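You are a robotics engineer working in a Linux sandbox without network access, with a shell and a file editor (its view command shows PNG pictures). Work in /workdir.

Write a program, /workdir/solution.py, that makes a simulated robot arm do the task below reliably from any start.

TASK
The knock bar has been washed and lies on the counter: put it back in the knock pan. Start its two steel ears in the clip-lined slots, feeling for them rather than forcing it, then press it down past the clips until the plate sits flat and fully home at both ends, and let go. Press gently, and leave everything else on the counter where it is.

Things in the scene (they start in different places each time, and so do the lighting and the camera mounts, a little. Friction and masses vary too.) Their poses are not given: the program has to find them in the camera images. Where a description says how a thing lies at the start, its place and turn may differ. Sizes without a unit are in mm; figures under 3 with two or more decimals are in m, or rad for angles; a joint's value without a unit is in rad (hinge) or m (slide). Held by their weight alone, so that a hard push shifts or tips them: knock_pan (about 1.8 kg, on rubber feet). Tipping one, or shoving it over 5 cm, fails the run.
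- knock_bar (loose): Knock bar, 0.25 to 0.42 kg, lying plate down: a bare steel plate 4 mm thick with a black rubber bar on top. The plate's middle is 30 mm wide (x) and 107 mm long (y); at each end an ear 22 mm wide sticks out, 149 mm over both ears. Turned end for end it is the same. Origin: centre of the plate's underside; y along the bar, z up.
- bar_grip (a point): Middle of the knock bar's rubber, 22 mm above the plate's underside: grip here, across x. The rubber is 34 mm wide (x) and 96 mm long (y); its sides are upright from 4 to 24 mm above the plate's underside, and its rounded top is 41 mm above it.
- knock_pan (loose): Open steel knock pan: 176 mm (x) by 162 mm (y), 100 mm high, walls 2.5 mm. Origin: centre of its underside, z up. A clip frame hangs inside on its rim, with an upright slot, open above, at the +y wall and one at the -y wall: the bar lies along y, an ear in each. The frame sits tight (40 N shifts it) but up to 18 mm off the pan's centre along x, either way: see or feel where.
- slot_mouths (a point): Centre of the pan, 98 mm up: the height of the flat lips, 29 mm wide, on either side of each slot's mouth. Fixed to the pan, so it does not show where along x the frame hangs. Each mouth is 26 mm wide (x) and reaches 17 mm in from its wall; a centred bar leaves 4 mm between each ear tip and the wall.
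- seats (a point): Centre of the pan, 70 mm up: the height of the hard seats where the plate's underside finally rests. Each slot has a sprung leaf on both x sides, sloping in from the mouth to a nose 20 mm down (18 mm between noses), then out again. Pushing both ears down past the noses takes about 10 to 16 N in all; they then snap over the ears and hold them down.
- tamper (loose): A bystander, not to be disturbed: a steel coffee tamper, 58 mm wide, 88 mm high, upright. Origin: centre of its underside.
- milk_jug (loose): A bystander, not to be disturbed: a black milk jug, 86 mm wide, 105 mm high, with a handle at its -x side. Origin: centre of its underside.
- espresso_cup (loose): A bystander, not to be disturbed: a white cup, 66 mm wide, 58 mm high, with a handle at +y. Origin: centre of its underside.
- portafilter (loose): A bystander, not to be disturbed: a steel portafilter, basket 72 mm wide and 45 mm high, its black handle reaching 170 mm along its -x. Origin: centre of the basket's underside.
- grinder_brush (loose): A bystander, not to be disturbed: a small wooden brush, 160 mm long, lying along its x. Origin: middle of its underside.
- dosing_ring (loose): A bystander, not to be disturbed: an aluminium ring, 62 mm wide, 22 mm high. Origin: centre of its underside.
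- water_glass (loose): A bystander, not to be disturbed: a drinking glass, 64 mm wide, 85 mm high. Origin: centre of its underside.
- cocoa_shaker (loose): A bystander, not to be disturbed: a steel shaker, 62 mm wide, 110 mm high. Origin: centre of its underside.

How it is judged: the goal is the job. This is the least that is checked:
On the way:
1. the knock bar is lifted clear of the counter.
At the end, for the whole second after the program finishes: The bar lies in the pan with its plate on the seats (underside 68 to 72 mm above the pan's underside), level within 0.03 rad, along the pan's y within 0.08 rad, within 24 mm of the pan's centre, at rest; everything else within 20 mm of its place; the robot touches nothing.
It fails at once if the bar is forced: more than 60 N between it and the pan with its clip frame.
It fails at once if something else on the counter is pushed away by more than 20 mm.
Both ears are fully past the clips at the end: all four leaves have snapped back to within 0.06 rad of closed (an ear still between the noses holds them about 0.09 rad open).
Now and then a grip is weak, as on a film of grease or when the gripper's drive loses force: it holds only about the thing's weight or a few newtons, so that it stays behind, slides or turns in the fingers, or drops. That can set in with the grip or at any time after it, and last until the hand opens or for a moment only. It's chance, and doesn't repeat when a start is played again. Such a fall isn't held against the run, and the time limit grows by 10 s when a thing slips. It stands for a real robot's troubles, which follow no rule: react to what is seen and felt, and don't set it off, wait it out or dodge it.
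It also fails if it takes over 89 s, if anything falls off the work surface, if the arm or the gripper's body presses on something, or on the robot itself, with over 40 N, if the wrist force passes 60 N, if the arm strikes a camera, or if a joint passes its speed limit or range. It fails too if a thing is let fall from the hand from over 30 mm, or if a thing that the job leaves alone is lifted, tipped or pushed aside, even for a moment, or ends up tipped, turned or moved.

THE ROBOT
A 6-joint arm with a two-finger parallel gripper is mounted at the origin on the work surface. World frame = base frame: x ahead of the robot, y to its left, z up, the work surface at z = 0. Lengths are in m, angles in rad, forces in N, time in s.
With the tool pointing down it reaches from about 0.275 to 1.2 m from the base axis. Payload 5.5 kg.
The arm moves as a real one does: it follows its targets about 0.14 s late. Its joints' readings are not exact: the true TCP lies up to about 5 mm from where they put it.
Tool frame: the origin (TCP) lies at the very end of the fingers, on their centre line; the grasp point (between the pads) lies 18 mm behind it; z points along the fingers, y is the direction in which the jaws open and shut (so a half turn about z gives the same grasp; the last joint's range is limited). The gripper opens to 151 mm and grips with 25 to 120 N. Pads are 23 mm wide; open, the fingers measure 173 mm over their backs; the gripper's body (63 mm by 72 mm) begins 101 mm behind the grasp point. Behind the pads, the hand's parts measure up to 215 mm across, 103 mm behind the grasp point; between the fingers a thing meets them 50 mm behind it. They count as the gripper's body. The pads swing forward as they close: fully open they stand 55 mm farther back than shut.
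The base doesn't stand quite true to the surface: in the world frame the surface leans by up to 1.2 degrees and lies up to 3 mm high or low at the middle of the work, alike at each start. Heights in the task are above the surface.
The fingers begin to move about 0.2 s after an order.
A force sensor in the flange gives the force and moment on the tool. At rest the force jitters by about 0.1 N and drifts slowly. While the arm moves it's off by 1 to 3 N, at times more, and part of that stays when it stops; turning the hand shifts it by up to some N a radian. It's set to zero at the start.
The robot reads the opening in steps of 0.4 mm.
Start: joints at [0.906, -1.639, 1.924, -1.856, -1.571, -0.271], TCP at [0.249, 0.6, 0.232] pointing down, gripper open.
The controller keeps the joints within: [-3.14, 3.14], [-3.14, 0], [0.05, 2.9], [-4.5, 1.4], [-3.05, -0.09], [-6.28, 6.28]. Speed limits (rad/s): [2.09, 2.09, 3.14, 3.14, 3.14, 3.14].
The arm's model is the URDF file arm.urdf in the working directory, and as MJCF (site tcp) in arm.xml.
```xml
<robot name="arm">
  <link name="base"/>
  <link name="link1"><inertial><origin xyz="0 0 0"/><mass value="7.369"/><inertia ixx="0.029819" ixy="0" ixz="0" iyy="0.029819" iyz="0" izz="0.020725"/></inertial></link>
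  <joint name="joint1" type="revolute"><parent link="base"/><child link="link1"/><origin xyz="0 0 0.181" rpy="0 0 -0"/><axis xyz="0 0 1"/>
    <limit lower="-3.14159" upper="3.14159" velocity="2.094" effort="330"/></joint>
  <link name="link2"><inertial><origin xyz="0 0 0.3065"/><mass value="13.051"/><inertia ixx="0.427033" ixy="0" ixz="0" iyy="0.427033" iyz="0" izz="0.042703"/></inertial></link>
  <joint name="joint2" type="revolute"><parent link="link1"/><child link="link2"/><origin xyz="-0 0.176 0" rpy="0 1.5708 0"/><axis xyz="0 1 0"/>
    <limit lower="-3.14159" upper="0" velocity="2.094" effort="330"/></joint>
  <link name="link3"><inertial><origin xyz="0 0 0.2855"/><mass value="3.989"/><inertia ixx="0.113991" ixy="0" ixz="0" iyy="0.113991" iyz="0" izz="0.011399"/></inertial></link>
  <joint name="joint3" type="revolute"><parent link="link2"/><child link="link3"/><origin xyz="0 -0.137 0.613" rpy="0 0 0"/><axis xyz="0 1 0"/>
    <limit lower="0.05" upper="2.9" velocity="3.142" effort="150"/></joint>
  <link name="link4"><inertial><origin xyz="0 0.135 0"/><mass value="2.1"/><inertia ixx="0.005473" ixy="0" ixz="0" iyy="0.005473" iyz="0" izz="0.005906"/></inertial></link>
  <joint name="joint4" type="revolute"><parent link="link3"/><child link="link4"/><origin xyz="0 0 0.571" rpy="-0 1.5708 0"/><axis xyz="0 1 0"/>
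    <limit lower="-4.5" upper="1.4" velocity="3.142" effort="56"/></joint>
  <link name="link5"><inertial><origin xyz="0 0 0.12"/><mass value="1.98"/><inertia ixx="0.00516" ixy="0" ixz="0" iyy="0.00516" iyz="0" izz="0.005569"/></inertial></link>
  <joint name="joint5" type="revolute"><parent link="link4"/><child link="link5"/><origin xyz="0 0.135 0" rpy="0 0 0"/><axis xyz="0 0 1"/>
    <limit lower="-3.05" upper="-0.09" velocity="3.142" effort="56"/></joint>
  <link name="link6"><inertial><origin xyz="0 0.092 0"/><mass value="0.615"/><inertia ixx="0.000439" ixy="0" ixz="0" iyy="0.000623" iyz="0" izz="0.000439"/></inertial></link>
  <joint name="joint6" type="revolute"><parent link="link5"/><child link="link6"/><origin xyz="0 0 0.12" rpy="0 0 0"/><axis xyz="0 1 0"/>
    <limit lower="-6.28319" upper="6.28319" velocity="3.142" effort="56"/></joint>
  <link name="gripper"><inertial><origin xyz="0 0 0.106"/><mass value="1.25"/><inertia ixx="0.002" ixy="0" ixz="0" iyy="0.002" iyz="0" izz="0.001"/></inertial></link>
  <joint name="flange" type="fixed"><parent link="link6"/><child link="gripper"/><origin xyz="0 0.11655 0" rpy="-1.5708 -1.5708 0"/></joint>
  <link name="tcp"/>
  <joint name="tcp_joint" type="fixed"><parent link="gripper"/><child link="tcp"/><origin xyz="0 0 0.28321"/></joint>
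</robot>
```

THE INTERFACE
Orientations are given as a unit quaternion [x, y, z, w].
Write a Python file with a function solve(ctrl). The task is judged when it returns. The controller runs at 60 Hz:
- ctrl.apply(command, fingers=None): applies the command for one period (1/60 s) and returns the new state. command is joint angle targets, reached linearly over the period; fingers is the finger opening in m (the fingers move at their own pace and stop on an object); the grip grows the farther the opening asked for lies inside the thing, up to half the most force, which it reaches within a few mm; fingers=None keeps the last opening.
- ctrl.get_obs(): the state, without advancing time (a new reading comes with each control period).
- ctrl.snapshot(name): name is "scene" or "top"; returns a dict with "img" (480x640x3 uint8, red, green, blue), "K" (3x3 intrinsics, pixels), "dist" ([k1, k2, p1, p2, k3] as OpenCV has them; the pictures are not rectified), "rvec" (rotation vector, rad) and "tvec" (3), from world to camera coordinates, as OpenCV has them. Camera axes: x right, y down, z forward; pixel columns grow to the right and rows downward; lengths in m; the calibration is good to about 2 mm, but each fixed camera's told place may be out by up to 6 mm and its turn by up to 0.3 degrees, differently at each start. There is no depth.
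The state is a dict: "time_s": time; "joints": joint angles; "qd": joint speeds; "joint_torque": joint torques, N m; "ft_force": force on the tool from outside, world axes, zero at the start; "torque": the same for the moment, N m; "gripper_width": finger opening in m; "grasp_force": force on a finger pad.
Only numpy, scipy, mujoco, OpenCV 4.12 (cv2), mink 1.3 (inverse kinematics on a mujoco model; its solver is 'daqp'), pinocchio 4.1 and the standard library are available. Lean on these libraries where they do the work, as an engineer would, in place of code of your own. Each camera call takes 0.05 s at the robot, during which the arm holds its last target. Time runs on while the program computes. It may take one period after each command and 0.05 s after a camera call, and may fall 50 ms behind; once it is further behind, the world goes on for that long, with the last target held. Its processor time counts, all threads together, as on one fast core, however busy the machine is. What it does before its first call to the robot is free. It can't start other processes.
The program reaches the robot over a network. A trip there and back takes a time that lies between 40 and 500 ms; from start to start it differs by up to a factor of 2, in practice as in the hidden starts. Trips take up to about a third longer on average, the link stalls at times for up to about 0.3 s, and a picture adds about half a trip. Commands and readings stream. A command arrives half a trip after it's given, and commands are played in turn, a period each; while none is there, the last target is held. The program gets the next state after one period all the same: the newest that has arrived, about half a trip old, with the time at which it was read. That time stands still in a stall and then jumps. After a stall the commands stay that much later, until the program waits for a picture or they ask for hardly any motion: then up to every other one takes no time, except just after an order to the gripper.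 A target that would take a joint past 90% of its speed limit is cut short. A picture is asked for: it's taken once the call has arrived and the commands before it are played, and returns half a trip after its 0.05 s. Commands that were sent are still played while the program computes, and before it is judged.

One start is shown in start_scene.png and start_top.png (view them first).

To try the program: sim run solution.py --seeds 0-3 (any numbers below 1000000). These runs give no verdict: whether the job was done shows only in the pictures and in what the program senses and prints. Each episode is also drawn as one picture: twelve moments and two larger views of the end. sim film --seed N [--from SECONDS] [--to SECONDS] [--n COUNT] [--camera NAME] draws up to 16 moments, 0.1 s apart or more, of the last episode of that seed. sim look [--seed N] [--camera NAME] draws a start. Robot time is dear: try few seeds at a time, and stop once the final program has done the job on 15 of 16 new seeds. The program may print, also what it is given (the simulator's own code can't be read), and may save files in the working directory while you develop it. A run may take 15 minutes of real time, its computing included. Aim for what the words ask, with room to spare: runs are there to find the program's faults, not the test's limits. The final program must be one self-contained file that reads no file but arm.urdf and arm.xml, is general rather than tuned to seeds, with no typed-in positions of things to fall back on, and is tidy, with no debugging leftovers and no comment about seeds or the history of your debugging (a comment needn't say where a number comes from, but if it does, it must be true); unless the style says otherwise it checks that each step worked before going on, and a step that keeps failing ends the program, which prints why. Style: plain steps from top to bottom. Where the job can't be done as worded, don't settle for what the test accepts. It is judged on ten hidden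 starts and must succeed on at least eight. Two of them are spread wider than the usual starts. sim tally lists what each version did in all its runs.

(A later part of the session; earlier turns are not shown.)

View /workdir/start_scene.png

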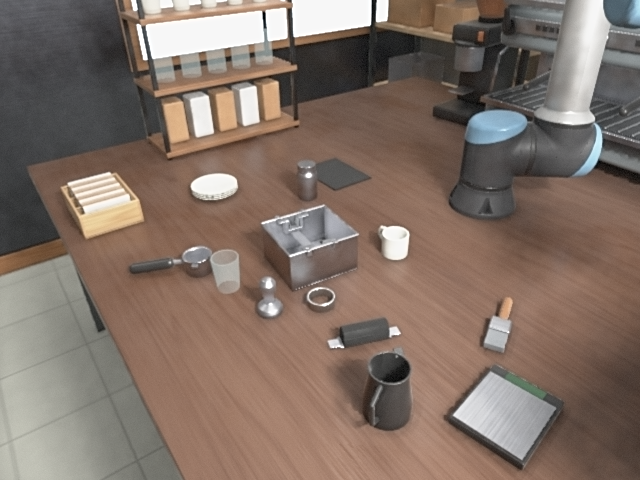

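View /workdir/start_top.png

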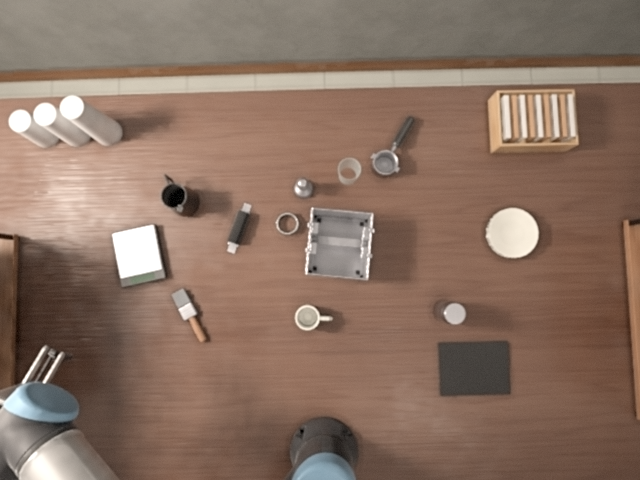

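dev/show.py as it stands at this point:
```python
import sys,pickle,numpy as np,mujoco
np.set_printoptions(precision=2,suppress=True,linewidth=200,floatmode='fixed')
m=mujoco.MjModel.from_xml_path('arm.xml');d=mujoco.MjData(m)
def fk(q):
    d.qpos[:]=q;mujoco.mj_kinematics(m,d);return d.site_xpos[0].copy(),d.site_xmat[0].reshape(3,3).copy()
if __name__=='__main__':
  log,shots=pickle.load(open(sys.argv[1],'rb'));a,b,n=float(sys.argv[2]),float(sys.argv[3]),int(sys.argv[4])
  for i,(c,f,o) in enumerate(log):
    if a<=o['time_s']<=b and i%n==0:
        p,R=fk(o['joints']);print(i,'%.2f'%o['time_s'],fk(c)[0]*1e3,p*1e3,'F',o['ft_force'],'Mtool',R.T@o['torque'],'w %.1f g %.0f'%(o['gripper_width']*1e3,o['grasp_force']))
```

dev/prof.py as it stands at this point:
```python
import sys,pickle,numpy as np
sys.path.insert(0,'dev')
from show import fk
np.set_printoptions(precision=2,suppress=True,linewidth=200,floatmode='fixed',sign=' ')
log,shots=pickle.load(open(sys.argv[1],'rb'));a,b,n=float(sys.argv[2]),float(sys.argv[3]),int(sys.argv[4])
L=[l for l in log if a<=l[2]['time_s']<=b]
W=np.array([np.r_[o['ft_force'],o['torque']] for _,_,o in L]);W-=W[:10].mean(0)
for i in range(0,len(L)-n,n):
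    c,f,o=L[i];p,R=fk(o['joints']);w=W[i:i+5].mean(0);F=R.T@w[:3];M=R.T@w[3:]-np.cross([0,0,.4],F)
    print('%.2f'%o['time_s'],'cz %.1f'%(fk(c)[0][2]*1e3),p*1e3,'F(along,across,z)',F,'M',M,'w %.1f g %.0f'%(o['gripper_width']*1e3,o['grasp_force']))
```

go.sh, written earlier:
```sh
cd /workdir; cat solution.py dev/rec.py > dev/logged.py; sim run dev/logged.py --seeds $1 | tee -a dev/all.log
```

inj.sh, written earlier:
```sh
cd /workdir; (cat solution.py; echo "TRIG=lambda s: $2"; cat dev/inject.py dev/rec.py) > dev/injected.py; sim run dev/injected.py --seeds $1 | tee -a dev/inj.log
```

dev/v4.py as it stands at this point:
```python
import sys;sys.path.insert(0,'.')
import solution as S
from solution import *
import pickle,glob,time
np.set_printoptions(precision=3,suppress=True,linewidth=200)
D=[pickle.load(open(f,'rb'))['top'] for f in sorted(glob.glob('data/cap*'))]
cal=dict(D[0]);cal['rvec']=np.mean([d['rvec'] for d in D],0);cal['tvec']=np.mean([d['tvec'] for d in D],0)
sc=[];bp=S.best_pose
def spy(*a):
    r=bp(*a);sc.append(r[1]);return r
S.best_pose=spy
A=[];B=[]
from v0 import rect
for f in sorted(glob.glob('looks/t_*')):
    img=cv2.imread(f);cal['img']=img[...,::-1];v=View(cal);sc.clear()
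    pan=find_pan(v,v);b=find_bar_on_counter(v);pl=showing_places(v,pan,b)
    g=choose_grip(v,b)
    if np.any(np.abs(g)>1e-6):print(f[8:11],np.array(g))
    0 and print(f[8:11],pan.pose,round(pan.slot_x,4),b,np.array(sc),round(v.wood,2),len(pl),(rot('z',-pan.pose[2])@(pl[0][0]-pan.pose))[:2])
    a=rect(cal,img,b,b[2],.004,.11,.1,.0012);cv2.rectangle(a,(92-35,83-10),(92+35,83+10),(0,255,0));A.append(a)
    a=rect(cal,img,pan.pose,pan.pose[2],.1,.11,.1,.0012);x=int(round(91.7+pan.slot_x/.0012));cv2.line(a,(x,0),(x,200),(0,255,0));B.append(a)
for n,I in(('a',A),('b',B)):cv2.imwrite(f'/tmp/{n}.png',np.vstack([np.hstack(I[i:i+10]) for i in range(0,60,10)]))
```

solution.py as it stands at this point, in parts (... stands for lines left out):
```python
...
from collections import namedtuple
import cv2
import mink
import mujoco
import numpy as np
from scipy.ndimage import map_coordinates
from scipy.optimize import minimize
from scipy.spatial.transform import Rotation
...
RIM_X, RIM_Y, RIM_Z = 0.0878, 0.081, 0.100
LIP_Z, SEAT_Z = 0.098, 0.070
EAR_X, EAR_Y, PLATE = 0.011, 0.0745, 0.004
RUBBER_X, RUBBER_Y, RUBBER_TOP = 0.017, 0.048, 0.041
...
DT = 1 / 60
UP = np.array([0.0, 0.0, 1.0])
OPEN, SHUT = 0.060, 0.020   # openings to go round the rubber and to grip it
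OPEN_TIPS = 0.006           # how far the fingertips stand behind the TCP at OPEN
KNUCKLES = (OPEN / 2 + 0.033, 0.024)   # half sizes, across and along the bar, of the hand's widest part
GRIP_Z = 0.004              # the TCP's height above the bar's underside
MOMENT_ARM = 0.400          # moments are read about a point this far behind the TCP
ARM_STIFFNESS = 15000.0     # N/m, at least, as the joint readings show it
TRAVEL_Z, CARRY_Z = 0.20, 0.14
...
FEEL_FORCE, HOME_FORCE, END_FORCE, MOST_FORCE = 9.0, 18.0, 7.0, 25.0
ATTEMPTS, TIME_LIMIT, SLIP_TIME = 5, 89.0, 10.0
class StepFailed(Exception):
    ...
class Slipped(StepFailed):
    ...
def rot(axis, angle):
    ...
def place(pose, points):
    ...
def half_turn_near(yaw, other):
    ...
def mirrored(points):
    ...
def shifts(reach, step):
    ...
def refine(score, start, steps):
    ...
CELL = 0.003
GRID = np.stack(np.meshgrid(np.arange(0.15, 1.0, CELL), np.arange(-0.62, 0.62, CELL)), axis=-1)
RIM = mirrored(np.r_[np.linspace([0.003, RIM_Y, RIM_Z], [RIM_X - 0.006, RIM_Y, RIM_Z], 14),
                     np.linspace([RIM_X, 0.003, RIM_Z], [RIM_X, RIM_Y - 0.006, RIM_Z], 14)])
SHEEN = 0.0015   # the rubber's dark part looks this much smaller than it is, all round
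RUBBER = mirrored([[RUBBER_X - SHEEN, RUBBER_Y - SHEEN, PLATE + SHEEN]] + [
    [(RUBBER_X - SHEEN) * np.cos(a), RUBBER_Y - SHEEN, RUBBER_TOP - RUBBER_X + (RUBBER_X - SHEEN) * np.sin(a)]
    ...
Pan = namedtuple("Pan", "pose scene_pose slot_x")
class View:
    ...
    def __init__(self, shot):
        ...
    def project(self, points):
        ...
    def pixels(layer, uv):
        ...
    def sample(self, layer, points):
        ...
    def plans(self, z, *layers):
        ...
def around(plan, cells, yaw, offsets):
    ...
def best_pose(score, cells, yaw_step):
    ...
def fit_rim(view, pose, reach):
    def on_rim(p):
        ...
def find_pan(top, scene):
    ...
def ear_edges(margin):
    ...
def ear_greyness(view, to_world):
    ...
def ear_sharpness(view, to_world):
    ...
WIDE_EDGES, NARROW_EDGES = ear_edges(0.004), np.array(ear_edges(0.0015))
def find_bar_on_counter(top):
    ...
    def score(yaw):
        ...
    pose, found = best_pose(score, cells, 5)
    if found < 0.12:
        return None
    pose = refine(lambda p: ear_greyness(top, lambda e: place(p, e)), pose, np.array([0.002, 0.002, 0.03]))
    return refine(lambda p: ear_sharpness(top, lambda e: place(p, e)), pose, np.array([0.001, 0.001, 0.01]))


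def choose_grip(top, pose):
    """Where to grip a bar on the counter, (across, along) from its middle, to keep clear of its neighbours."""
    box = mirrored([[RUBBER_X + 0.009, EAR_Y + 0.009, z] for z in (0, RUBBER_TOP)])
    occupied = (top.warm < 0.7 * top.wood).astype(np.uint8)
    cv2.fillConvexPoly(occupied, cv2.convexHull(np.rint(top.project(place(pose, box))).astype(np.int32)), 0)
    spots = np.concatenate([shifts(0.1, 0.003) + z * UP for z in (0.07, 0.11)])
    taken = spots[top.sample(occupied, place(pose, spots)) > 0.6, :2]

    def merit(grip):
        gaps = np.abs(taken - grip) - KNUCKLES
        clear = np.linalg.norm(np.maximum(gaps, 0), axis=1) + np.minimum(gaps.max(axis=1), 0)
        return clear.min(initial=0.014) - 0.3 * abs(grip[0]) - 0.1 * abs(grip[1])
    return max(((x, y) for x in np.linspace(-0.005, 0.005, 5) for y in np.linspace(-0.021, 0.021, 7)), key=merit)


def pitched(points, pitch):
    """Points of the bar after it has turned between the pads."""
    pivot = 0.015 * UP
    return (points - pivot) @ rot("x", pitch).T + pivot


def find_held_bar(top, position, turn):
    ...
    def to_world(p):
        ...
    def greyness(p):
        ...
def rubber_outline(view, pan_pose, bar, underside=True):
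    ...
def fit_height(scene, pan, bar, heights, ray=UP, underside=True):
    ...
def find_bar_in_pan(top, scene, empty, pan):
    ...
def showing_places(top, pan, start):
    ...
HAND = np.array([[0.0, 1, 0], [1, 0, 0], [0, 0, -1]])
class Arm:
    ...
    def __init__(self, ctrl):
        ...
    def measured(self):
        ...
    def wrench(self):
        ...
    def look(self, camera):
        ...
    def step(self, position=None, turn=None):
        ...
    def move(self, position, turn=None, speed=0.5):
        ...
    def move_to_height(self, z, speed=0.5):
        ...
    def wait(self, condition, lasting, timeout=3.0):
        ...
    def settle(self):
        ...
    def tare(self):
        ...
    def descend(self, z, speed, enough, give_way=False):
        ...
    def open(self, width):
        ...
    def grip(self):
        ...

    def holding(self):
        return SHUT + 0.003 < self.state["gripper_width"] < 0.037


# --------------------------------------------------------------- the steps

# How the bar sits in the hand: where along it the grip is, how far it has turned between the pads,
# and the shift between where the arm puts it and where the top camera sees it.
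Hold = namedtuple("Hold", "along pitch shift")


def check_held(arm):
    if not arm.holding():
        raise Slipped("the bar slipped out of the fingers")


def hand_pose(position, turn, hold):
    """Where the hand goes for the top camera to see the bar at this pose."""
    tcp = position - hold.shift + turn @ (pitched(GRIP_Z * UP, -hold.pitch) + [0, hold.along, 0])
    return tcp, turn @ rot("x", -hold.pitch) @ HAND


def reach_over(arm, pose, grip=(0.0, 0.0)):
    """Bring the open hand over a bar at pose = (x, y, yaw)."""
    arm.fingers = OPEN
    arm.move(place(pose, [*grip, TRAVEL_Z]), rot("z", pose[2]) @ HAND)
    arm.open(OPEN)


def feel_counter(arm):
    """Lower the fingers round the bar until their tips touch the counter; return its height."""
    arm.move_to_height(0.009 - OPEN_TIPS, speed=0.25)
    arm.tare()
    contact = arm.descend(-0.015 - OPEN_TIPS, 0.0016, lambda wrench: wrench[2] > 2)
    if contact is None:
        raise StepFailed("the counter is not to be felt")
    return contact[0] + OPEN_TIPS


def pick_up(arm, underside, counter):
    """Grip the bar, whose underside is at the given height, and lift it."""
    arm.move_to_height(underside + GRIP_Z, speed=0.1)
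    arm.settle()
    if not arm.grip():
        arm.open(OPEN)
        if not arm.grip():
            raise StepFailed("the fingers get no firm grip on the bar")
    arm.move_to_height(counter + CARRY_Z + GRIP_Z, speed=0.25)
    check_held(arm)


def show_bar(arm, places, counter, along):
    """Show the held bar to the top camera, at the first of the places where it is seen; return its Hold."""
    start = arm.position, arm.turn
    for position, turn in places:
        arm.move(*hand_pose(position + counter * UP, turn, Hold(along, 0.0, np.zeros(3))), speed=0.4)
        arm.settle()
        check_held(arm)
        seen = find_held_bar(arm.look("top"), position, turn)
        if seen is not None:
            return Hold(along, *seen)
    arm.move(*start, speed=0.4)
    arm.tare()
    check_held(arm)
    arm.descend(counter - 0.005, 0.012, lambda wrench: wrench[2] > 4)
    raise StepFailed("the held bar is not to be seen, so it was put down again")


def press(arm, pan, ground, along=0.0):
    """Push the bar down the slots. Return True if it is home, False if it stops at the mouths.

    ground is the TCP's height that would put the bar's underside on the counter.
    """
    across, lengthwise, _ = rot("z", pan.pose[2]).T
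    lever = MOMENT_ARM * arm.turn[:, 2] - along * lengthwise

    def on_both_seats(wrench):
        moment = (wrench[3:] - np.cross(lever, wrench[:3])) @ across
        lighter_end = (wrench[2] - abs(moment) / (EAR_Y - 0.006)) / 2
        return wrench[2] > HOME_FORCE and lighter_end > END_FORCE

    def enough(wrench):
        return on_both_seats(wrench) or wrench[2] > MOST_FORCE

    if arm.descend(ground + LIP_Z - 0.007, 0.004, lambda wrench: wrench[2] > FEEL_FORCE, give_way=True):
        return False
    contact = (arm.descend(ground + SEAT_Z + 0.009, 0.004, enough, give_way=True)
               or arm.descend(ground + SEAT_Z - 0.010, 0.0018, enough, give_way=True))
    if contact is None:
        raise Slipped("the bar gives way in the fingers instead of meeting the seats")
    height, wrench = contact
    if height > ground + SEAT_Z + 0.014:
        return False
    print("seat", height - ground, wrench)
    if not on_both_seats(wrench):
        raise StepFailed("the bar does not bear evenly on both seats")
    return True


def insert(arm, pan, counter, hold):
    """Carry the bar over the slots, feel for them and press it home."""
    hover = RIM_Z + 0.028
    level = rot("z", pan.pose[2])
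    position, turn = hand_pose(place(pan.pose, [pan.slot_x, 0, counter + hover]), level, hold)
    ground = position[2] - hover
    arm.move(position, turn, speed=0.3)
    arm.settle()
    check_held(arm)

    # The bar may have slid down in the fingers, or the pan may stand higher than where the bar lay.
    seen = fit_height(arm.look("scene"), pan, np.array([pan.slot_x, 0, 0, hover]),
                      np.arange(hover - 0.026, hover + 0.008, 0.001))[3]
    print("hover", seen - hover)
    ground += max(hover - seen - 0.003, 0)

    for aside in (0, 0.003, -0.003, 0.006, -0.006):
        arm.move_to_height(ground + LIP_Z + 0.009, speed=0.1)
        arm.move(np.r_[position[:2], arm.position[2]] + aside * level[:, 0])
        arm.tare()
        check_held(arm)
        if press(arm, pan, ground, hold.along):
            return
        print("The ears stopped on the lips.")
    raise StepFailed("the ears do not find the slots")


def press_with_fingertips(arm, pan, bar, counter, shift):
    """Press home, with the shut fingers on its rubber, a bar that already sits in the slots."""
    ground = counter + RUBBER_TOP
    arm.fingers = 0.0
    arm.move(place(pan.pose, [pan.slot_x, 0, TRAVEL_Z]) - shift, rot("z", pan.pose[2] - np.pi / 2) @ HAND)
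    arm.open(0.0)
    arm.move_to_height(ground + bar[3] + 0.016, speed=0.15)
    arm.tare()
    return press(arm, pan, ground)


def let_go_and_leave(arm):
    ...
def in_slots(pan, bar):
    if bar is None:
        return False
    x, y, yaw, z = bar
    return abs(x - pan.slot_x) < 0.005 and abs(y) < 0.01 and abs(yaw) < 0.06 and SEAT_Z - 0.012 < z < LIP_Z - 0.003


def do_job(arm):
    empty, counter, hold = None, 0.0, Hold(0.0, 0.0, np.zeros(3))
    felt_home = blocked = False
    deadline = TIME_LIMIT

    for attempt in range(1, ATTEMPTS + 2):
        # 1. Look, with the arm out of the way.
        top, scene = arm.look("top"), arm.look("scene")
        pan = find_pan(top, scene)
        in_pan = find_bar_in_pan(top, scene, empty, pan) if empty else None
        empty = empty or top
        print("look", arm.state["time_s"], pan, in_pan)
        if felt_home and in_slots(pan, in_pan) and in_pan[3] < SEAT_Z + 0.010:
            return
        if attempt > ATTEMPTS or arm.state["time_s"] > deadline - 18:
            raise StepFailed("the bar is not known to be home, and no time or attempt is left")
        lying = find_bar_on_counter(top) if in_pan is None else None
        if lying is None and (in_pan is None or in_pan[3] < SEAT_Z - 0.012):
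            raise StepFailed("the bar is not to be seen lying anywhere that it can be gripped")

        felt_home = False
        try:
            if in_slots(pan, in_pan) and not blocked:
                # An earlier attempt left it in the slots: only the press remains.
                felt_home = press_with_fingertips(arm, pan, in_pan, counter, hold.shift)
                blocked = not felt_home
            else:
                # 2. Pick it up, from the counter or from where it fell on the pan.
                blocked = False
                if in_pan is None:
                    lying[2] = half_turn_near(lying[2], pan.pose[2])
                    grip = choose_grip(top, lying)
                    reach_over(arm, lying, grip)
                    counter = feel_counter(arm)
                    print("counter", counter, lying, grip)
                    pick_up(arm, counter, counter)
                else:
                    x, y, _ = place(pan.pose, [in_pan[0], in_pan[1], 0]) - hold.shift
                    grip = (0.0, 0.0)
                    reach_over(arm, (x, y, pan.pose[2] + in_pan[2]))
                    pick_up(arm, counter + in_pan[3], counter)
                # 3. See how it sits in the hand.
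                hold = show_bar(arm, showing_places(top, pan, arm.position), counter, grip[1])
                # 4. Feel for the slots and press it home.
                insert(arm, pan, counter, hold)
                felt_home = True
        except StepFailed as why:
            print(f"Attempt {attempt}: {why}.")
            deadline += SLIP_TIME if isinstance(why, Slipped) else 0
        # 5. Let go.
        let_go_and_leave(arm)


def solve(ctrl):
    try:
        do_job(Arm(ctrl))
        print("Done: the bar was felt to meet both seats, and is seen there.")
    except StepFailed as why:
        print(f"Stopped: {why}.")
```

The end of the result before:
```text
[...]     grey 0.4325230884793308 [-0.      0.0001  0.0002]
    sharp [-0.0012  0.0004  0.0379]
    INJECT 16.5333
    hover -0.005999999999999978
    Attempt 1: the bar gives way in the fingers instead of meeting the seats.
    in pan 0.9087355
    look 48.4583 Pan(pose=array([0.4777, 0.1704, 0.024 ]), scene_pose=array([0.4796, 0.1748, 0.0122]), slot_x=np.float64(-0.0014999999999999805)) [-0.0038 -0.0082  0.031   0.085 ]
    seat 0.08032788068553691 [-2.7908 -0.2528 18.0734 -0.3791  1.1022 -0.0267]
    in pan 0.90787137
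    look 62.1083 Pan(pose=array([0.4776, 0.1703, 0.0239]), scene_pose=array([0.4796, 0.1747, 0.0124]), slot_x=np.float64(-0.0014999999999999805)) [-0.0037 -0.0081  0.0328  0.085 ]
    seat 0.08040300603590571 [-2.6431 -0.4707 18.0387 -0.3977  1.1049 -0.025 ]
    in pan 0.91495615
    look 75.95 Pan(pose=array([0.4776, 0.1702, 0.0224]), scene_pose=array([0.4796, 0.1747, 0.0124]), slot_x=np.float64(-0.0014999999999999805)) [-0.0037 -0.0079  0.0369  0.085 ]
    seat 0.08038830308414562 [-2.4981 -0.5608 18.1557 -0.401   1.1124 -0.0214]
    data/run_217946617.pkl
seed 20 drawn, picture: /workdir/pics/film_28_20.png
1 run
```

```bash
cd /workdir; python3 dev/show.py data/run_217540101.pkl 4.4 6 3; python3 dev/prof.py data/run_217946617.pkl 16 47 45;  python3 dev/prof.py data/run_217946617.pkl 52.5 60 20
cat > dev/crop.py <<'E'
import sys;sys.path.insert(0,'.')
from solution import *
import pickle
def crop(s,P,r=50,f=5):
    v=View(s);c=np.round(v.project(np.array(P))).astype(int);im=cv2.copyMakeBorder(s['img'][...,::-1].copy(),r,r,r,r,0)
    return cv2.resize(im[c[1]:c[1]+2*r,c[0]:c[0]+2*r],None,fx=f,fy=f,interpolation=cv2.INTER_CUBIC)
E
python3 - <<'E'
import sys;sys.path.insert(0,'dev')
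from crop import *
log,sh=pickle.load(open('data/run_217540101.pkl','rb'));v=View(sh[0][2]);b=find_bar_on_counter(v);print(b,choose_grip(v,b))
a=[crop(s[2],[b[0],b[1],.03],r=50,f=6) for s in sh[:2]]
log,sh=pickle.load(open('data/run_217946617.pkl','rb'))
c=[crop(s[2],[.477,.17,.09],r=60,f=5) for s in sh[4:6]]
cv2.imwrite('/tmp/z.png',np.vstack([np.hstack(a),np.hstack(c)]))
E
```

View /tmp/z.png

View /workdir/pics/film_27_103.png

```text
207 4.43 [ 450.90 -314.56  126.58] [ 450.85 -314.25  198.81] F [-4.28  2.75  0.56] Mtool [-0.13  0.14 -0.03] w 60.1 g 0
210 4.44 [ 450.90 -314.56  114.13] [ 450.86 -314.29  198.63] F [-4.22  3.33  0.67] Mtool [-0.15  0.13 -0.03] w 60.1 g 0
213 4.49 [ 450.90 -314.56  101.50] [ 450.95 -314.53  197.07] F [-3.29  3.10  1.24] Mtool [-0.14  0.14 -0.05] w 60.1 g 0
216 4.54 [ 450.90 -314.56   88.87] [ 451.06 -314.72  194.12] F [-4.62  2.88  0.98] Mtool [-0.16  0.13 -0.03] w 60.1 g 0
219 4.60 [ 450.90 -314.56   76.42] [ 451.09 -314.77  188.46] F [-4.36  3.18  1.56] Mtool [-0.16  0.14 -0.03] w 60.1 g 0
222 4.68 [ 450.90 -314.56   64.34] [ 451.17 -314.90  176.94] F [-4.70  3.01  0.37] Mtool [-0.14  0.13 -0.04] w 60.1 g 0
225 4.73 [ 450.90 -314.56   52.83] [ 451.20 -314.93  168.27] F [-3.80  2.66  0.74] Mtool [-0.15  0.13 -0.04] w 60.1 g 0
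228 4.76 [ 450.90 -314.56   42.06] [ 451.21 -314.95  163.50] F [-4.18  4.29  2.07] Mtool [-0.16  0.13 -0.03] w 60.1 g 0
231 4.79 [ 450.90 -314.56   32.21] [ 451.22 -314.96  156.77] F [-4.00  3.07  1.22] Mtool [-0.15  0.11 -0.05] w 60.1 g 0
234 4.84 [ 450.90 -314.56   23.49] [ 451.23 -314.98  145.94] F [-4.59  2.89  1.71] Mtool [-0.14  0.16 -0.06] w 60.1 g 0
237 4.94 [ 450.90 -314.56   16.07] [ 451.24 -314.99  122.40] F [-5.62  2.28 -1.31] Mtool [-0.15  0.12 -0.05] w 60.1 g 0
240 5.00 [ 450.90 -314.56   10.13] [ 451.23 -314.98  107.99] F [-5.18  3.26  0.52] Mtool [-0.15  0.12 -0.03] w 60.1 g 0
243 5.05 [ 450.90 -314.56    5.87] [ 451.21 -314.96   95.53] F [-4.44  2.35  0.64] Mtool [-0.15  0.12 -0.07] w 60.1 g 0
246 5.09 [ 450.90 -314.56    3.47] [ 451.20 -314.94   85.21] F [-4.41  1.79  1.50] Mtool [-0.14  0.12 -0.03] w 60.1 g 0
16.00 cz 145.8 [504.77 -29.25 145.29] F(along,across,z) [ 0.05 -0.08 -0.10] M [-0.04 -0.02  0.00] w 31.0 g 61
17.20 cz 137.2 [501.31  -4.95 143.68] F(along,across,z) [-1.52  0.77 -0.46] M [ 0.07  0.31 -0.01] w 34.4 g 3
17.95 cz 134.1 [ 478.18  165.72  134.43] F(along,across,z) [ 1.39  1.66 -5.71] M [-1.25 -0.37 -0.02] w 34.4 g 0
19.13 cz 116.1 [ 477.37  169.71  134.04] F(along,across,z) [ 0.12  1.12 -5.89] M [-1.44 -0.06 -0.03] w 34.4 g 0
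19.88 cz 116.1 [ 477.33  169.72  116.14] F(along,across,z) [ 0.55  1.05 -5.76] M [-1.48 -0.21 -0.03] w 34.4 g 0
20.66 cz 113.3 [ 477.34  169.71  114.92] F(along,across,z) [ 0.21  0.95 -5.57] M [-1.51 -0.08 -0.02] w 34.4 g 0
21.38 cz 110.8 [ 477.38  169.71  112.40] F(along,across,z) [ 0.65  1.09 -6.07] M [-1.55 -0.25 -0.02] w 34.4 g 0
22.16 cz 108.3 [ 477.60  169.73  109.96] F(along,across,z) [ 0.83  1.73 -7.36] M [-1.61 -0.26 -0.04] w 34.4 g 1
22.84 cz 106.0 [ 477.60  169.72  107.66] F(along,across,z) [ 0.53  2.09 -6.67] M [-1.44 -0.15 -0.04] w 34.4 g 1
23.58 cz 103.5 [ 477.56  169.72  105.15] F(along,across,z) [ 0.42  1.92 -6.66] M [-1.51 -0.14 -0.03] w 34.4 g 1
24.41 cz 101.7 [ 477.62  169.72  103.18] F(along,across,z) [ 0.60  2.29 -6.70] M [-1.46 -0.21 -0.04] w 34.4 g 1
25.16 cz 99.1 [ 477.72  169.71  100.67] F(along,across,z) [ 0.62  2.43 -7.03] M [-1.51 -0.20 -0.05] w 34.4 g 1
25.91 cz 96.7 [ 477.89  169.72   98.51] F(along,across,z) [ 0.57  2.23 -9.43] M [-1.50 -0.19 -0.03] w 34.4 g 2
26.64 cz 94.4 [ 478.13  169.73   96.42] F(along,across,z) [  0.76   2.32 -12.07] M [-1.44 -0.22 -0.03] w 34.4 g 3
27.36 cz 92.1 [ 478.41  169.74   94.33] F(along,across,z) [  0.96   2.36 -14.13] M [-1.60 -0.24 -0.04] w 34.4 g 4
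28.13 cz 89.8 [ 478.56  169.75   92.02] F(along,across,z) [  0.96   3.41 -14.06] M [-1.44 -0.21 -0.06] w 34.4 g 4
28.90 cz 88.1 [ 478.68  169.79   89.64] F(along,across,z) [  1.14   3.18 -13.31] M [-1.54 -0.37 -0.06] w 34.4 g 4
29.63 cz 87.5 [ 478.37  169.84   88.32] F(along,across,z) [ 0.84  2.35 -9.76] M [-1.52 -0.27 -0.07] w 34.4 g 2
30.40 cz 86.6 [ 478.43  169.86   87.52] F(along,across,z) [ 0.62  1.98 -9.80] M [-1.65 -0.18 -0.07] w 34.4 g 2
31.14 cz 85.7 [ 478.45  169.86   86.67] F(along,across,z) [ 0.67  1.98 -9.31] M [-1.72 -0.20 -0.06] w 34.4 g 2
31.91 cz 84.8 [ 478.46  169.87   85.80] F(along,across,z) [ 0.62  2.42 -9.36] M [-1.61 -0.17 -0.06] w 34.4 g 2
32.58 cz 84.1 [ 478.49  169.86   85.03] F(along,across,z) [ 0.75  2.40 -9.21] M [-1.55 -0.24 -0.06] w 34.4 g 2
33.38 cz 83.2 [ 478.52  169.87   84.14] F(along,across,z) [ 0.74  2.37 -9.19] M [-1.53 -0.24 -0.06] w 34.4 g 2
34.11 cz 82.3 [ 478.52  169.87   83.23] F(along,across,z) [ 0.18  2.32 -9.16] M [-1.51 -0.03 -0.05] w 34.4 g 2
34.91 cz 81.5 [ 478.53  169.86   82.42] F(along,across,z) [ 0.16  2.15 -9.03] M [-1.54 -0.03 -0.06] w 34.4 g 2
35.66 cz 80.6 [ 478.55  169.86   81.58] F(along,across,z) [ 0.28  2.29 -9.13] M [-1.44 -0.07 -0.06] w 34.4 g 2
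36.38 cz 79.7 [ 478.56  169.85   80.71] F(along,across,z) [ 0.41  2.07 -9.13] M [-1.51 -0.12 -0.06] w 34.4 g 2
37.15 cz 78.7 [ 478.57  169.85   79.68] F(along,across,z) [ 0.55  1.97 -9.04] M [-1.56 -0.19 -0.06] w 34.4 g 2
37.91 cz 77.8 [ 478.57  169.85   78.70] F(along,across,z) [ 0.73  1.94 -9.12] M [-1.57 -0.26 -0.07] w 34.4 g 2
38.65 cz 76.9 [ 478.57  169.85   77.78] F(along,across,z) [ 0.82  2.03 -9.04] M [-1.53 -0.29 -0.07] w 34.4 g 2
39.40 cz 75.9 [ 478.58  169.85   76.87] F(along,across,z) [ 0.48  1.77 -9.09] M [-1.62 -0.15 -0.06] w 34.4 g 2
40.16 cz 75.0 [ 478.58  169.86   75.92] F(along,across,z) [ 0.64  1.91 -9.10] M [-1.59 -0.22 -0.07] w 34.4 g 2
40.86 cz 74.1 [ 478.58  169.85   75.06] F(along,across,z) [ 0.75  2.04 -9.31] M [-1.52 -0.26 -0.07] w 34.4 g 2
41.63 cz 73.1 [ 478.59  169.86   74.05] F(along,across,z) [ 0.84  1.99 -9.36] M [-1.54 -0.30 -0.07] w 34.4 g 2
42.38 cz 72.2 [ 478.59  169.85   73.04] F(along,across,z) [ 0.38  2.25 -9.31] M [-1.44 -0.12 -0.06] w 34.4 g 2
43.16 cz 71.2 [ 478.60  169.85   72.12] F(along,across,z) [ 0.53  2.10 -9.49] M [-1.48 -0.18 -0.06] w 34.4 g 2
43.90 cz 70.2 [ 478.60  169.85   71.17] F(along,across,z) [ 0.60  1.96 -9.29] M [-1.54 -0.21 -0.06] w 34.4 g 2
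44.66 cz 69.2 [ 478.60  169.85   70.16] F(along,across,z) [ 0.51  2.03 -9.48] M [-1.51 -0.18 -0.06] w 34.4 g 2
45.39 cz 70.6 [ 478.11  169.85   69.13] F(along,across,z) [ 0.22  0.91 -5.96] M [-1.54 -0.09 -0.02] w 52.2 g 0
46.16 cz 200.0 [ 478.20  169.85  120.57] F(along,across,z) [ 0.76  0.39 -4.15] M [-1.73 -0.30 -0.03] w 52.2 g 0
52.50 cz 144.1 [ 477.33  169.94  144.14] F(along,across,z) [ 0.01 -0.06  0.03] M [-0.02 -0.00 -0.00] w 0.0 g 0
52.87 cz 142.8 [ 477.34  169.94  144.13] F(along,across,z) [ 0.06 -0.00 -0.01] M [-0.00 -0.02 -0.00] w 0.0 g 0
53.18 cz 141.7 [ 477.33  169.94  143.28] F(along,across,z) [-0.14 -0.18  0.24] M [-0.07  0.06  0.00] w 0.0 g 0
53.52 cz 140.5 [ 477.33  169.93  142.05] F(along,across,z) [ 0.00 -0.38  0.38] M [-0.14  0.00  0.01] w 0.0 g 0
53.86 cz 139.3 [ 477.33  169.93  140.88] F(along,across,z) [ 0.24 -0.28  0.23] M [-0.11 -0.09  0.01] w 0.0 g 0
54.20 cz 138.1 [ 477.33  169.94  139.62] F(along,across,z) [-0.02 -0.17  0.15] M [-0.06  0.01  0.01] w 0.0 g 0
54.49 cz 137.0 [ 477.33  169.94  138.58] F(along,across,z) [ 0.09 -0.36  0.11] M [-0.14 -0.03  0.00] w 0.0 g 0
54.87 cz 135.7 [ 477.33  169.94  137.26] F(along,across,z) [ 0.10 -0.14 -0.01] M [-0.04 -0.04  0.00] w 0.0 g 0
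55.19 cz 134.6 [ 477.33  169.94  136.18] F(along,across,z) [-0.06 -0.06 -0.07] M [-0.03  0.02  0.01] w -0.0 g 0
55.53 cz 133.5 [ 477.33  169.94  134.91] F(along,across,z) [ 0.31  0.04 -0.07] M [ 0.02 -0.12 -0.00] w 0.0 g 0
55.84 cz 132.3 [ 477.33  169.94  133.92] F(along,across,z) [ 0.04 -0.00  0.26] M [-0.00 -0.01 -0.00] w 0.0 g 0
56.14 cz 131.3 [ 477.32  169.94  132.85] F(along,across,z) [ 0.19 -0.12  0.05] M [-0.05 -0.07 -0.00] w 0.0 g 0
56.48 cz 130.1 [ 477.32  169.93  131.69] F(along,across,z) [-0.01  0.09  0.29] M [ 0.04  0.01  0.00] w -0.0 g 0
56.83 cz 128.9 [ 477.33  169.94  130.45] F(along,across,z) [-0.02 -0.20 -0.02] M [-0.08  0.01  0.00] w 0.0 g 0
57.17 cz 127.7 [ 477.33  169.94  129.22] F(along,across,z) [-0.06 -0.12  0.23] M [-0.05  0.02  0.00] w 0.0 g 0
57.50 cz 126.5 [ 477.33  169.94  128.04] F(along,across,z) [ 0.09 -0.22  0.14] M [-0.08 -0.04  0.01] w 0.0 g 0
57.85 cz 125.3 [ 477.32  169.94  126.81] F(along,across,z) [-0.10 -0.03  0.07] M [-0.02  0.04  0.01] w 0.0 g 0
58.17 cz 124.1 [ 477.33  169.94  125.72] F(along,across,z) [-0.10  0.16  0.21] M [ 0.06  0.04  0.00] w 0.0 g 0
58.53 cz 122.9 [ 477.62  169.91  124.70] F(along,across,z) [-0.72  0.29 -5.33] M [-0.05  0.02  0.01] w 0.0 g 2
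58.83 cz 122.1 [ 478.06  169.89  124.05] F(along,across,z) [ -1.81   0.18 -12.19] M [-0.19  0.02  0.02] w 0.0 g 5
59.17 cz 121.7 [ 478.55  169.87  123.48] F(along,across,z) [ -2.79   0.28 -18.10] M [-0.24  0.01  0.02] w 0.0 g 9
59.52 cz 154.0 [ 478.64  169.86  123.36] F(along,across,z) [ -2.83   0.37 -19.45] M [-0.22 -0.01  0.03] w 0.0 g 9
[ 0.42934743 -0.31579257 -1.27979316] (np.float64(0.0024999999999999996), np.float64(0.021))
```

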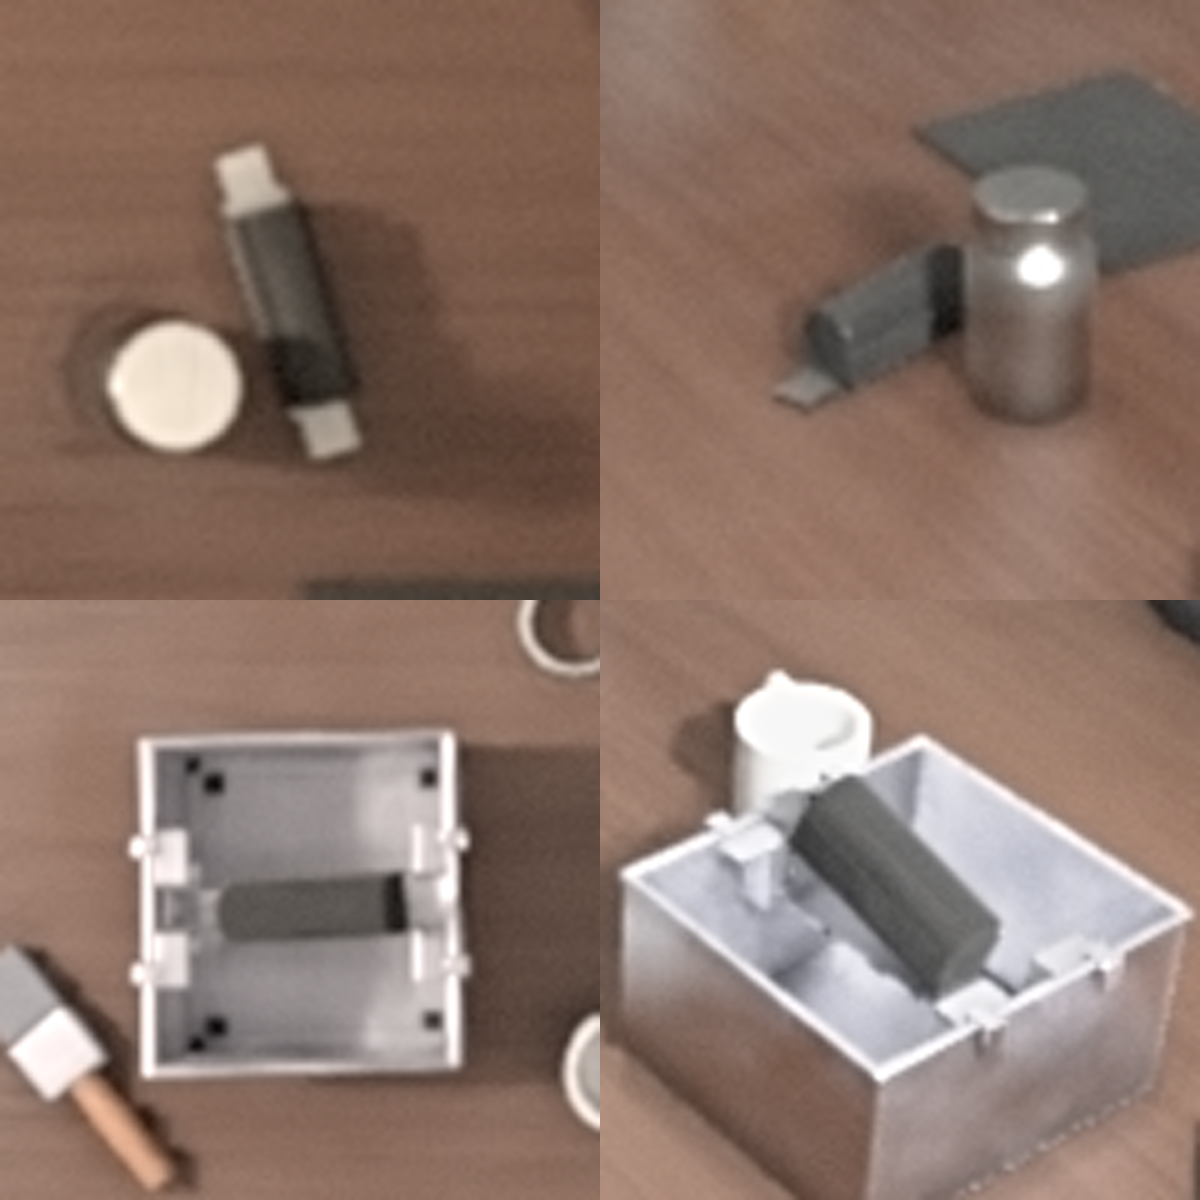

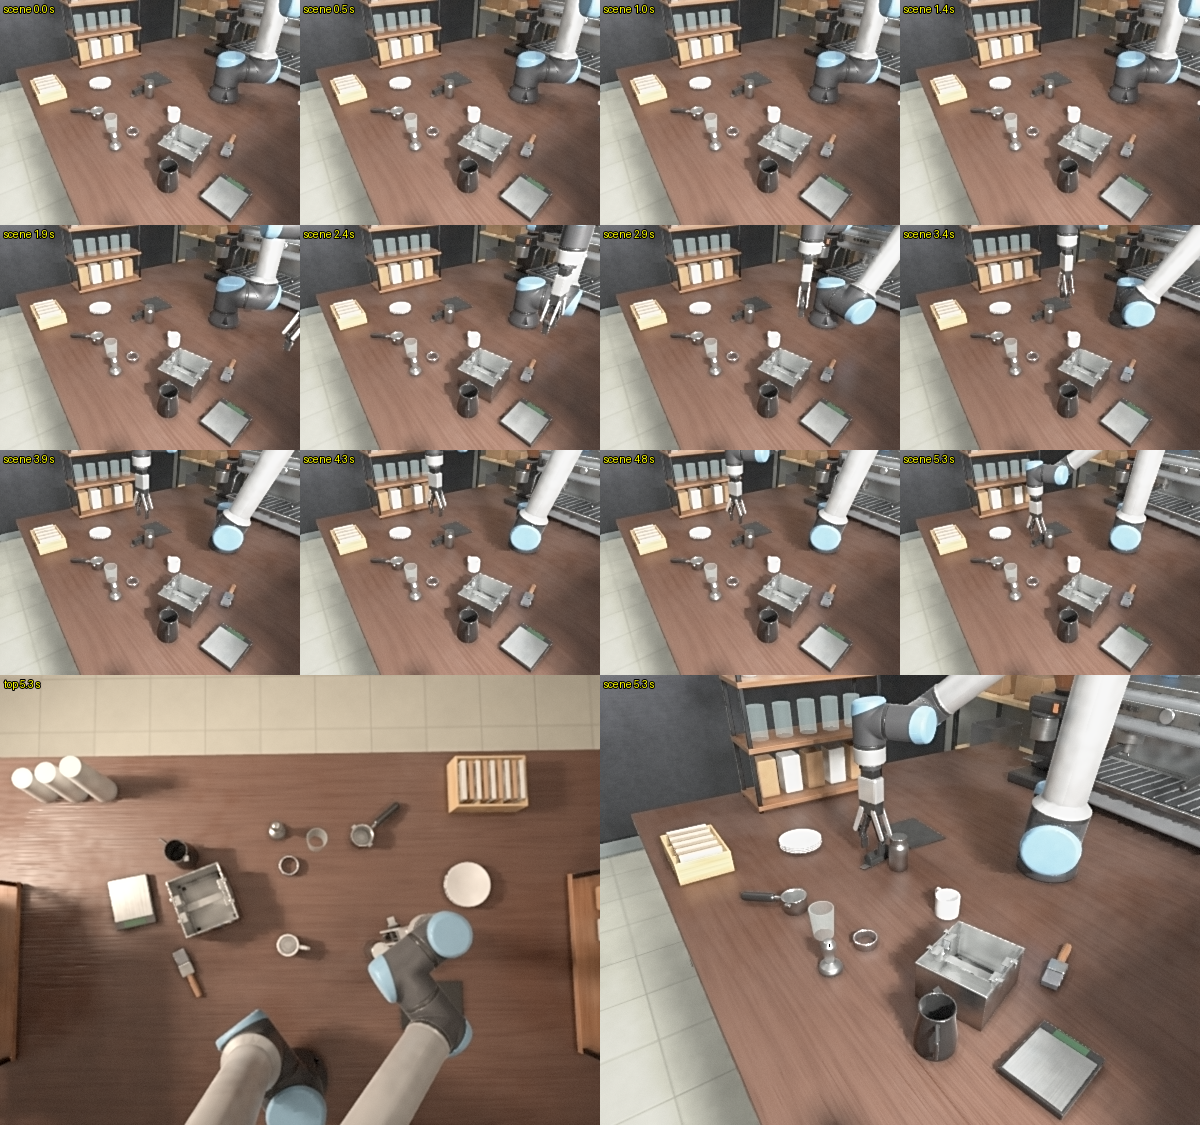

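```bash
cd /workdir; python3 - <<'E'
s=open('solution.py').read()
def rep(a,b):
    global s
    assert s.count(a)==1,(s.count(a),a)
    s=s.replace(a,b)
i,j=s.index('def choose_grip'),s.index('def pitched')
s=s[:i]+'''def plan_room(top, pose):
    """None if the hand has room to grip the bar on the counter by its middle.

    Else (across, along, aside), in the bar's frame: where to grip it instead, and how far to slide it clear.
    """
    box = mirrored([[RUBBER_X + 0.009, EAR_Y + 0.009, z] for z in (0, RUBBER_TOP)])
    occupied = (top.warm < 0.7 * top.wood).astype(np.uint8)
    cv2.fillConvexPoly(occupied, cv2.convexHull(np.rint(top.project(place(pose, box))).astype(np.int32)), 0)
    spots = shifts(0.12, 0.004)
    low, tall = (np.concatenate([spots[top.sample(occupied, place(pose, spots + z * UP)) > 0.6, :2] for z in heights])
                 for heights in ([0.02], [0.07, 0.11]))

    def clearance(things, middle, half_sizes):
        gaps = np.abs(things - middle) - half_sizes
        return (np.linalg.norm(np.maximum(gaps, 0), axis=1) + np.minimum(gaps.max(axis=1), 0)).min(initial=0.02)

    def merit(plan):
        across, along, aside = plan
        least = min(clearance(tall, (across, along), KNUCKLES), clearance(tall, (aside, along), KNUCKLES) + 0.008,
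                    clearance(tall, (aside, 0), KNUCKLES) + 0.004, clearance(low, (aside, 0), (RUBBER_X, EAR_Y)))
        return least - 0.4 * abs(across) - 0.05 * abs(along) - 0.05 * abs(aside)

    if clearance(tall, (0, 0), KNUCKLES) > 0.012:
        return None
    best = max(((across, along, aside) for across in (-0.004, 0, 0.004) for along in (-0.038, -0.02, 0, 0.02, 0.038)
                for aside in (-0.03, -0.015, 0, 0.015, 0.03)), key=merit)
    return best if any(best) else None


'''+s[j:]
rep('''# How the bar sits in the hand: where along it the grip is, how far it has turned between the pads,
# and the shift between where the arm puts it and where the top camera sees it.
Hold = namedtuple("Hold", "along pitch shift")
''','''# How far the held bar has turned between the pads, and how far the top camera sees it from where the arm puts it.
Hold = namedtuple("Hold", "pitch shift")
TRUE_HOLD = Hold(0.0, np.zeros(3))
''')
rep("turn @ (pitched(GRIP_Z * UP, -hold.pitch) + [0, hold.along, 0])","turn @ pitched(GRIP_Z * UP, -hold.pitch)")
i,j=s.index('def reach_over'),s.index('def feel_counter')
s=s[:i]+'''def reach_over(arm, position, yaw):
    arm.fingers = OPEN
    arm.move(np.r_[position[:2], TRAVEL_Z], rot("z", yaw) @ HAND)
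    arm.open(OPEN)


'''+s[j:]
i,j=s.index('def pick_up'),s.index('    start = arm.position, arm.turn\n    for position, turn in places')
s=s[:i]+'''def grip_firmly(arm):
    arm.settle()
    if not arm.grip():
        arm.open(OPEN)
        if not arm.grip():
            raise StepFailed("the fingers get no firm grip on the bar")


def pick_from_counter(arm, top, pose):
    """Grip the bar that lies at pose = (x, y, yaw); return the counter's height there."""
    room = plan_room(top, pose)
    across, along, aside = room or (0, 0, 0)
    reach_over(arm, place(pose, [across, along, 0]), pose[2])
    counter = feel_counter(arm)
    print("counter", counter, pose, room)
    height = counter + GRIP_Z
    arm.move_to_height(height, speed=0.1)
    if room:
        grip_firmly(arm)
        arm.move_to_height(height + 0.002)
        arm.move(place(pose, [aside, along, height + 0.002]), speed=0.06)
        arm.settle()
        arm.open(0.048)
        arm.move(place(pose, [aside, 0, height]), speed=0.08)
    grip_firmly(arm)
    return counter


def pick_from_pan(arm, pan, bar, counter, shift):
    """Grip a bar that lies on the pan, and ease it out of any clip that holds it."""
    x, y, yaw, z = bar
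    reach_over(arm, place(pan.pose, [x, y, 0]) - shift, pan.pose[2] + yaw)
    arm.move_to_height(counter + z + GRIP_Z, speed=0.1)
    grip_firmly(arm)
    arm.move_to_height(arm.position[2] + 0.02, speed=0.025)


def show_bar(arm, top, pan, counter):
    """Lift the bar and show it to the top camera near the pan; return its Hold."""
    arm.move_to_height(counter + CARRY_Z + GRIP_Z, speed=0.25)
    check_held(arm)
'''+s[j:]
rep("for position, turn in places:\n        arm.move(*hand_pose(position + counter * UP, turn, Hold(along, 0.0, np.zeros(3))), speed=0.4)","for position, turn in showing_places(top, pan, arm.position):\n        arm.move(*hand_pose(position + counter * UP, turn, TRUE_HOLD), speed=0.4)")
rep("Hold(along, *seen)","Hold(*seen)")
rep("def press(arm, pan, ground, along=0.0):","def press(arm, pan, ground):")
rep('''    across, lengthwise, _ = rot("z", pan.pose[2]).T
    lever = MOMENT_ARM * arm.turn[:, 2] - along * lengthwise
''','''    across = rot("z", pan.pose[2])[:, 0]
    lever = MOMENT_ARM * arm.turn[:, 2]
''')
rep("press(arm, pan, ground, hold.along)","press(arm, pan, ground)")
rep('''    arm.tare()
    return press(arm, pan, ground)
''','''    arm.tare()
    if not press(arm, pan, ground):
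        raise StepFailed("the bar does not go down under the fingertips")
''')
rep("abs(y) < 0.01 and abs(yaw) < 0.06","abs(y) < 0.007 and abs(yaw) < 0.06")
rep("Hold(0.0, 0.0, np.zeros(3))\n    felt_home = blocked = False","TRUE_HOLD\n    felt_home = fingertips_tried = False")
rep("in_pan[3] < SEAT_Z + 0.010","in_pan[3] < SEAT_Z + 0.009")
i,j=s.index('            if in_slots(pan, in_pan) and not blocked'),s.index('        except StepFailed as why:\n            print(f"Attempt')
s=s[:i]+'''            if in_slots(pan, in_pan) and not fingertips_tried:
                # An earlier attempt left it in the slots: only the press remains.
                fingertips_tried = True
                press_with_fingertips(arm, pan, in_pan, counter, hold.shift)
            else:
                # 2. Grip it, on the counter or where it fell on the pan.
                fingertips_tried = False
                if in_pan is None:
                    counter = pick_from_counter(arm, top, np.r_[lying[:2], half_turn_near(lying[2], pan.pose[2])])
                else:
                    pick_from_pan(arm, pan, in_pan, counter, hold.shift)
                # 3. See how it sits in the hand.
                hold = show_bar(arm, top, pan, counter)
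                # 4. Feel for the slots and press it home.
                insert(arm, pan, counter, hold)
            felt_home = True
'''+s[j:]
open('solution.py','w').write(s)
t=open('dev/v4.py').read()
t=t.replace("g=choose_grip(v,b)\n    if np.any(np.abs(g)>1e-6):","t0=time.process_time();g=plan_room(v,b)\n    if g:").replace("print(f[8:11],np.array(g))","print(f[8:11],np.array(g),time.process_time()-t0)")
open('dev/v4.py','w').write(t)
E
python3 dev/v4.py; bash dev/go.sh 103; bash dev/inj.sh 20 "s.shots==3"
```

```text
103 [0.004 0.038 0.03 ] 0.02345187099999979
104 [ 0.    -0.038 -0.03 ] 0.033940760000000125
108 [0.    0.038 0.03 ] 0.035065659999999
125 [ 0.    -0.038  0.   ] 0.08730687999999986
129 [0.    0.038 0.015] 0.03307760000000215
145 [ 0.    -0.038 -0.015] 0.022554880000001276
seed 103: ran (76.2 s, 0.4 s of it while the program computed)
  peaks (forces smoothed over 0.04 s; joint_speed as a share of its limit): {'wrist_N': 32.5, 'joint_speed': 0.78}
  printed:
    look 0.0 Pan(pose=array([0.5578, 0.286 , 0.357 ]), scene_pose=array([0.5592, 0.2746, 0.3541]), slot_x=np.float64(-0.002249999999999981)) None
    counter 0.002163423826503358 [ 0.4293 -0.3158  1.8618] (-0.004, -0.038, -0.03)
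    grey 0.29196154100358773 [0.0002 0.018  0.0147]
    sharp [-0.0016  0.0143  0.1616]
    hover -0.005999999999999978
    seat 0.06688471429947375 [-6.0101 -1.1215 25.1331 -1.0733  2.0339 -0.3934]
    Attempt 1: the bar does not bear evenly on both seats.
    in pan 0.8030304
    look 56.0417 Pan(pose=array([0.5578, 0.286 , 0.3573]), scene_pose=array([0.5591, 0.2746, 0.3545]), slot_x=np.float64(-0.002249999999999981)) [-0.0024 -0.0022  0.0277  0.069 ]
    seat 0.06852887064676823 [-4.924  -0.6348 18.0264 -0.1996  1.9222 -0.0093]
    in pan 0.80520326
    look 73.5917 Pan(pose=array([0.5578, 0.286 , 0.3573]), scene_pose=array([0.5591, 0.2746, 0.354 ]), slot_x=np.float64(-0.002249999999999981)) [-0.0026 -0.0023  0.0298  0.069 ]
    Done: the bar was felt to meet both seats, and is seen there.
    data/run_218458319.pkl
seed 103 drawn, picture: /workdir/pics/film_29_103.png
1 run
seed 20: ran (86.29 s, 0.51 s of it while the program computed)
  peaks (forces smoothed over 0.04 s; joint_speed as a share of its limit): {'wrist_N': 24.83, 'joint_speed': 0.65}
  printed:
    look 0.0 Pan(pose=array([0.4777, 0.1701, 0.0205]), scene_pose=array([0.4797, 0.1746, 0.0123]), slot_x=np.float64(-0.0014999999999999805)) None
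    counter 0.0021337761146157323 [ 0.4617 -0.3104 -1.1388] None
    grey 0.4039329084298519 [-0.0003  0.0002 -0.0267]
    sharp [-0.0023  0.0012 -0.0047]
    INJECT 16.5833
    hover -0.005999999999999978
    Attempt 1: the bar gives way in the fingers instead of meeting the seats.
    in pan 0.1459201
    look 44.4333 Pan(pose=array([0.4778, 0.1706, 0.0282]), scene_pose=array([0.4796, 0.1752, 0.0145]), slot_x=np.float64(-0.0017499999999999807)) None
    counter 0.0011540142853279037 [ 0.5136  0.0041 -0.1346] None
    grey 0.3501573984852766 [-0.0013  0.0052 -0.0888]
    sharp [-0.0012  0.0007  0.0377]
    hover -0.002999999999999975
    seat 0.07050702037780905 [-8.3906 -0.6601 18.2389 -0.1141  3.314  -0.023 ]
    in pan 0.73187286
    look 83.5667 Pan(pose=array([0.4769, 0.1704, 0.0212]), scene_pose=array([0.4787, 0.1751, 0.0144]), slot_x=np.float64(-0.001999999999999981)) [-0.0023 -0.0012  0.0098  0.069 ]
    Done: the bar was felt to meet both seats, and is seen there.
    data/run_218803669.pkl
seed 20 drawn, picture: /workdir/pics/film_30_20.png
1 run
```

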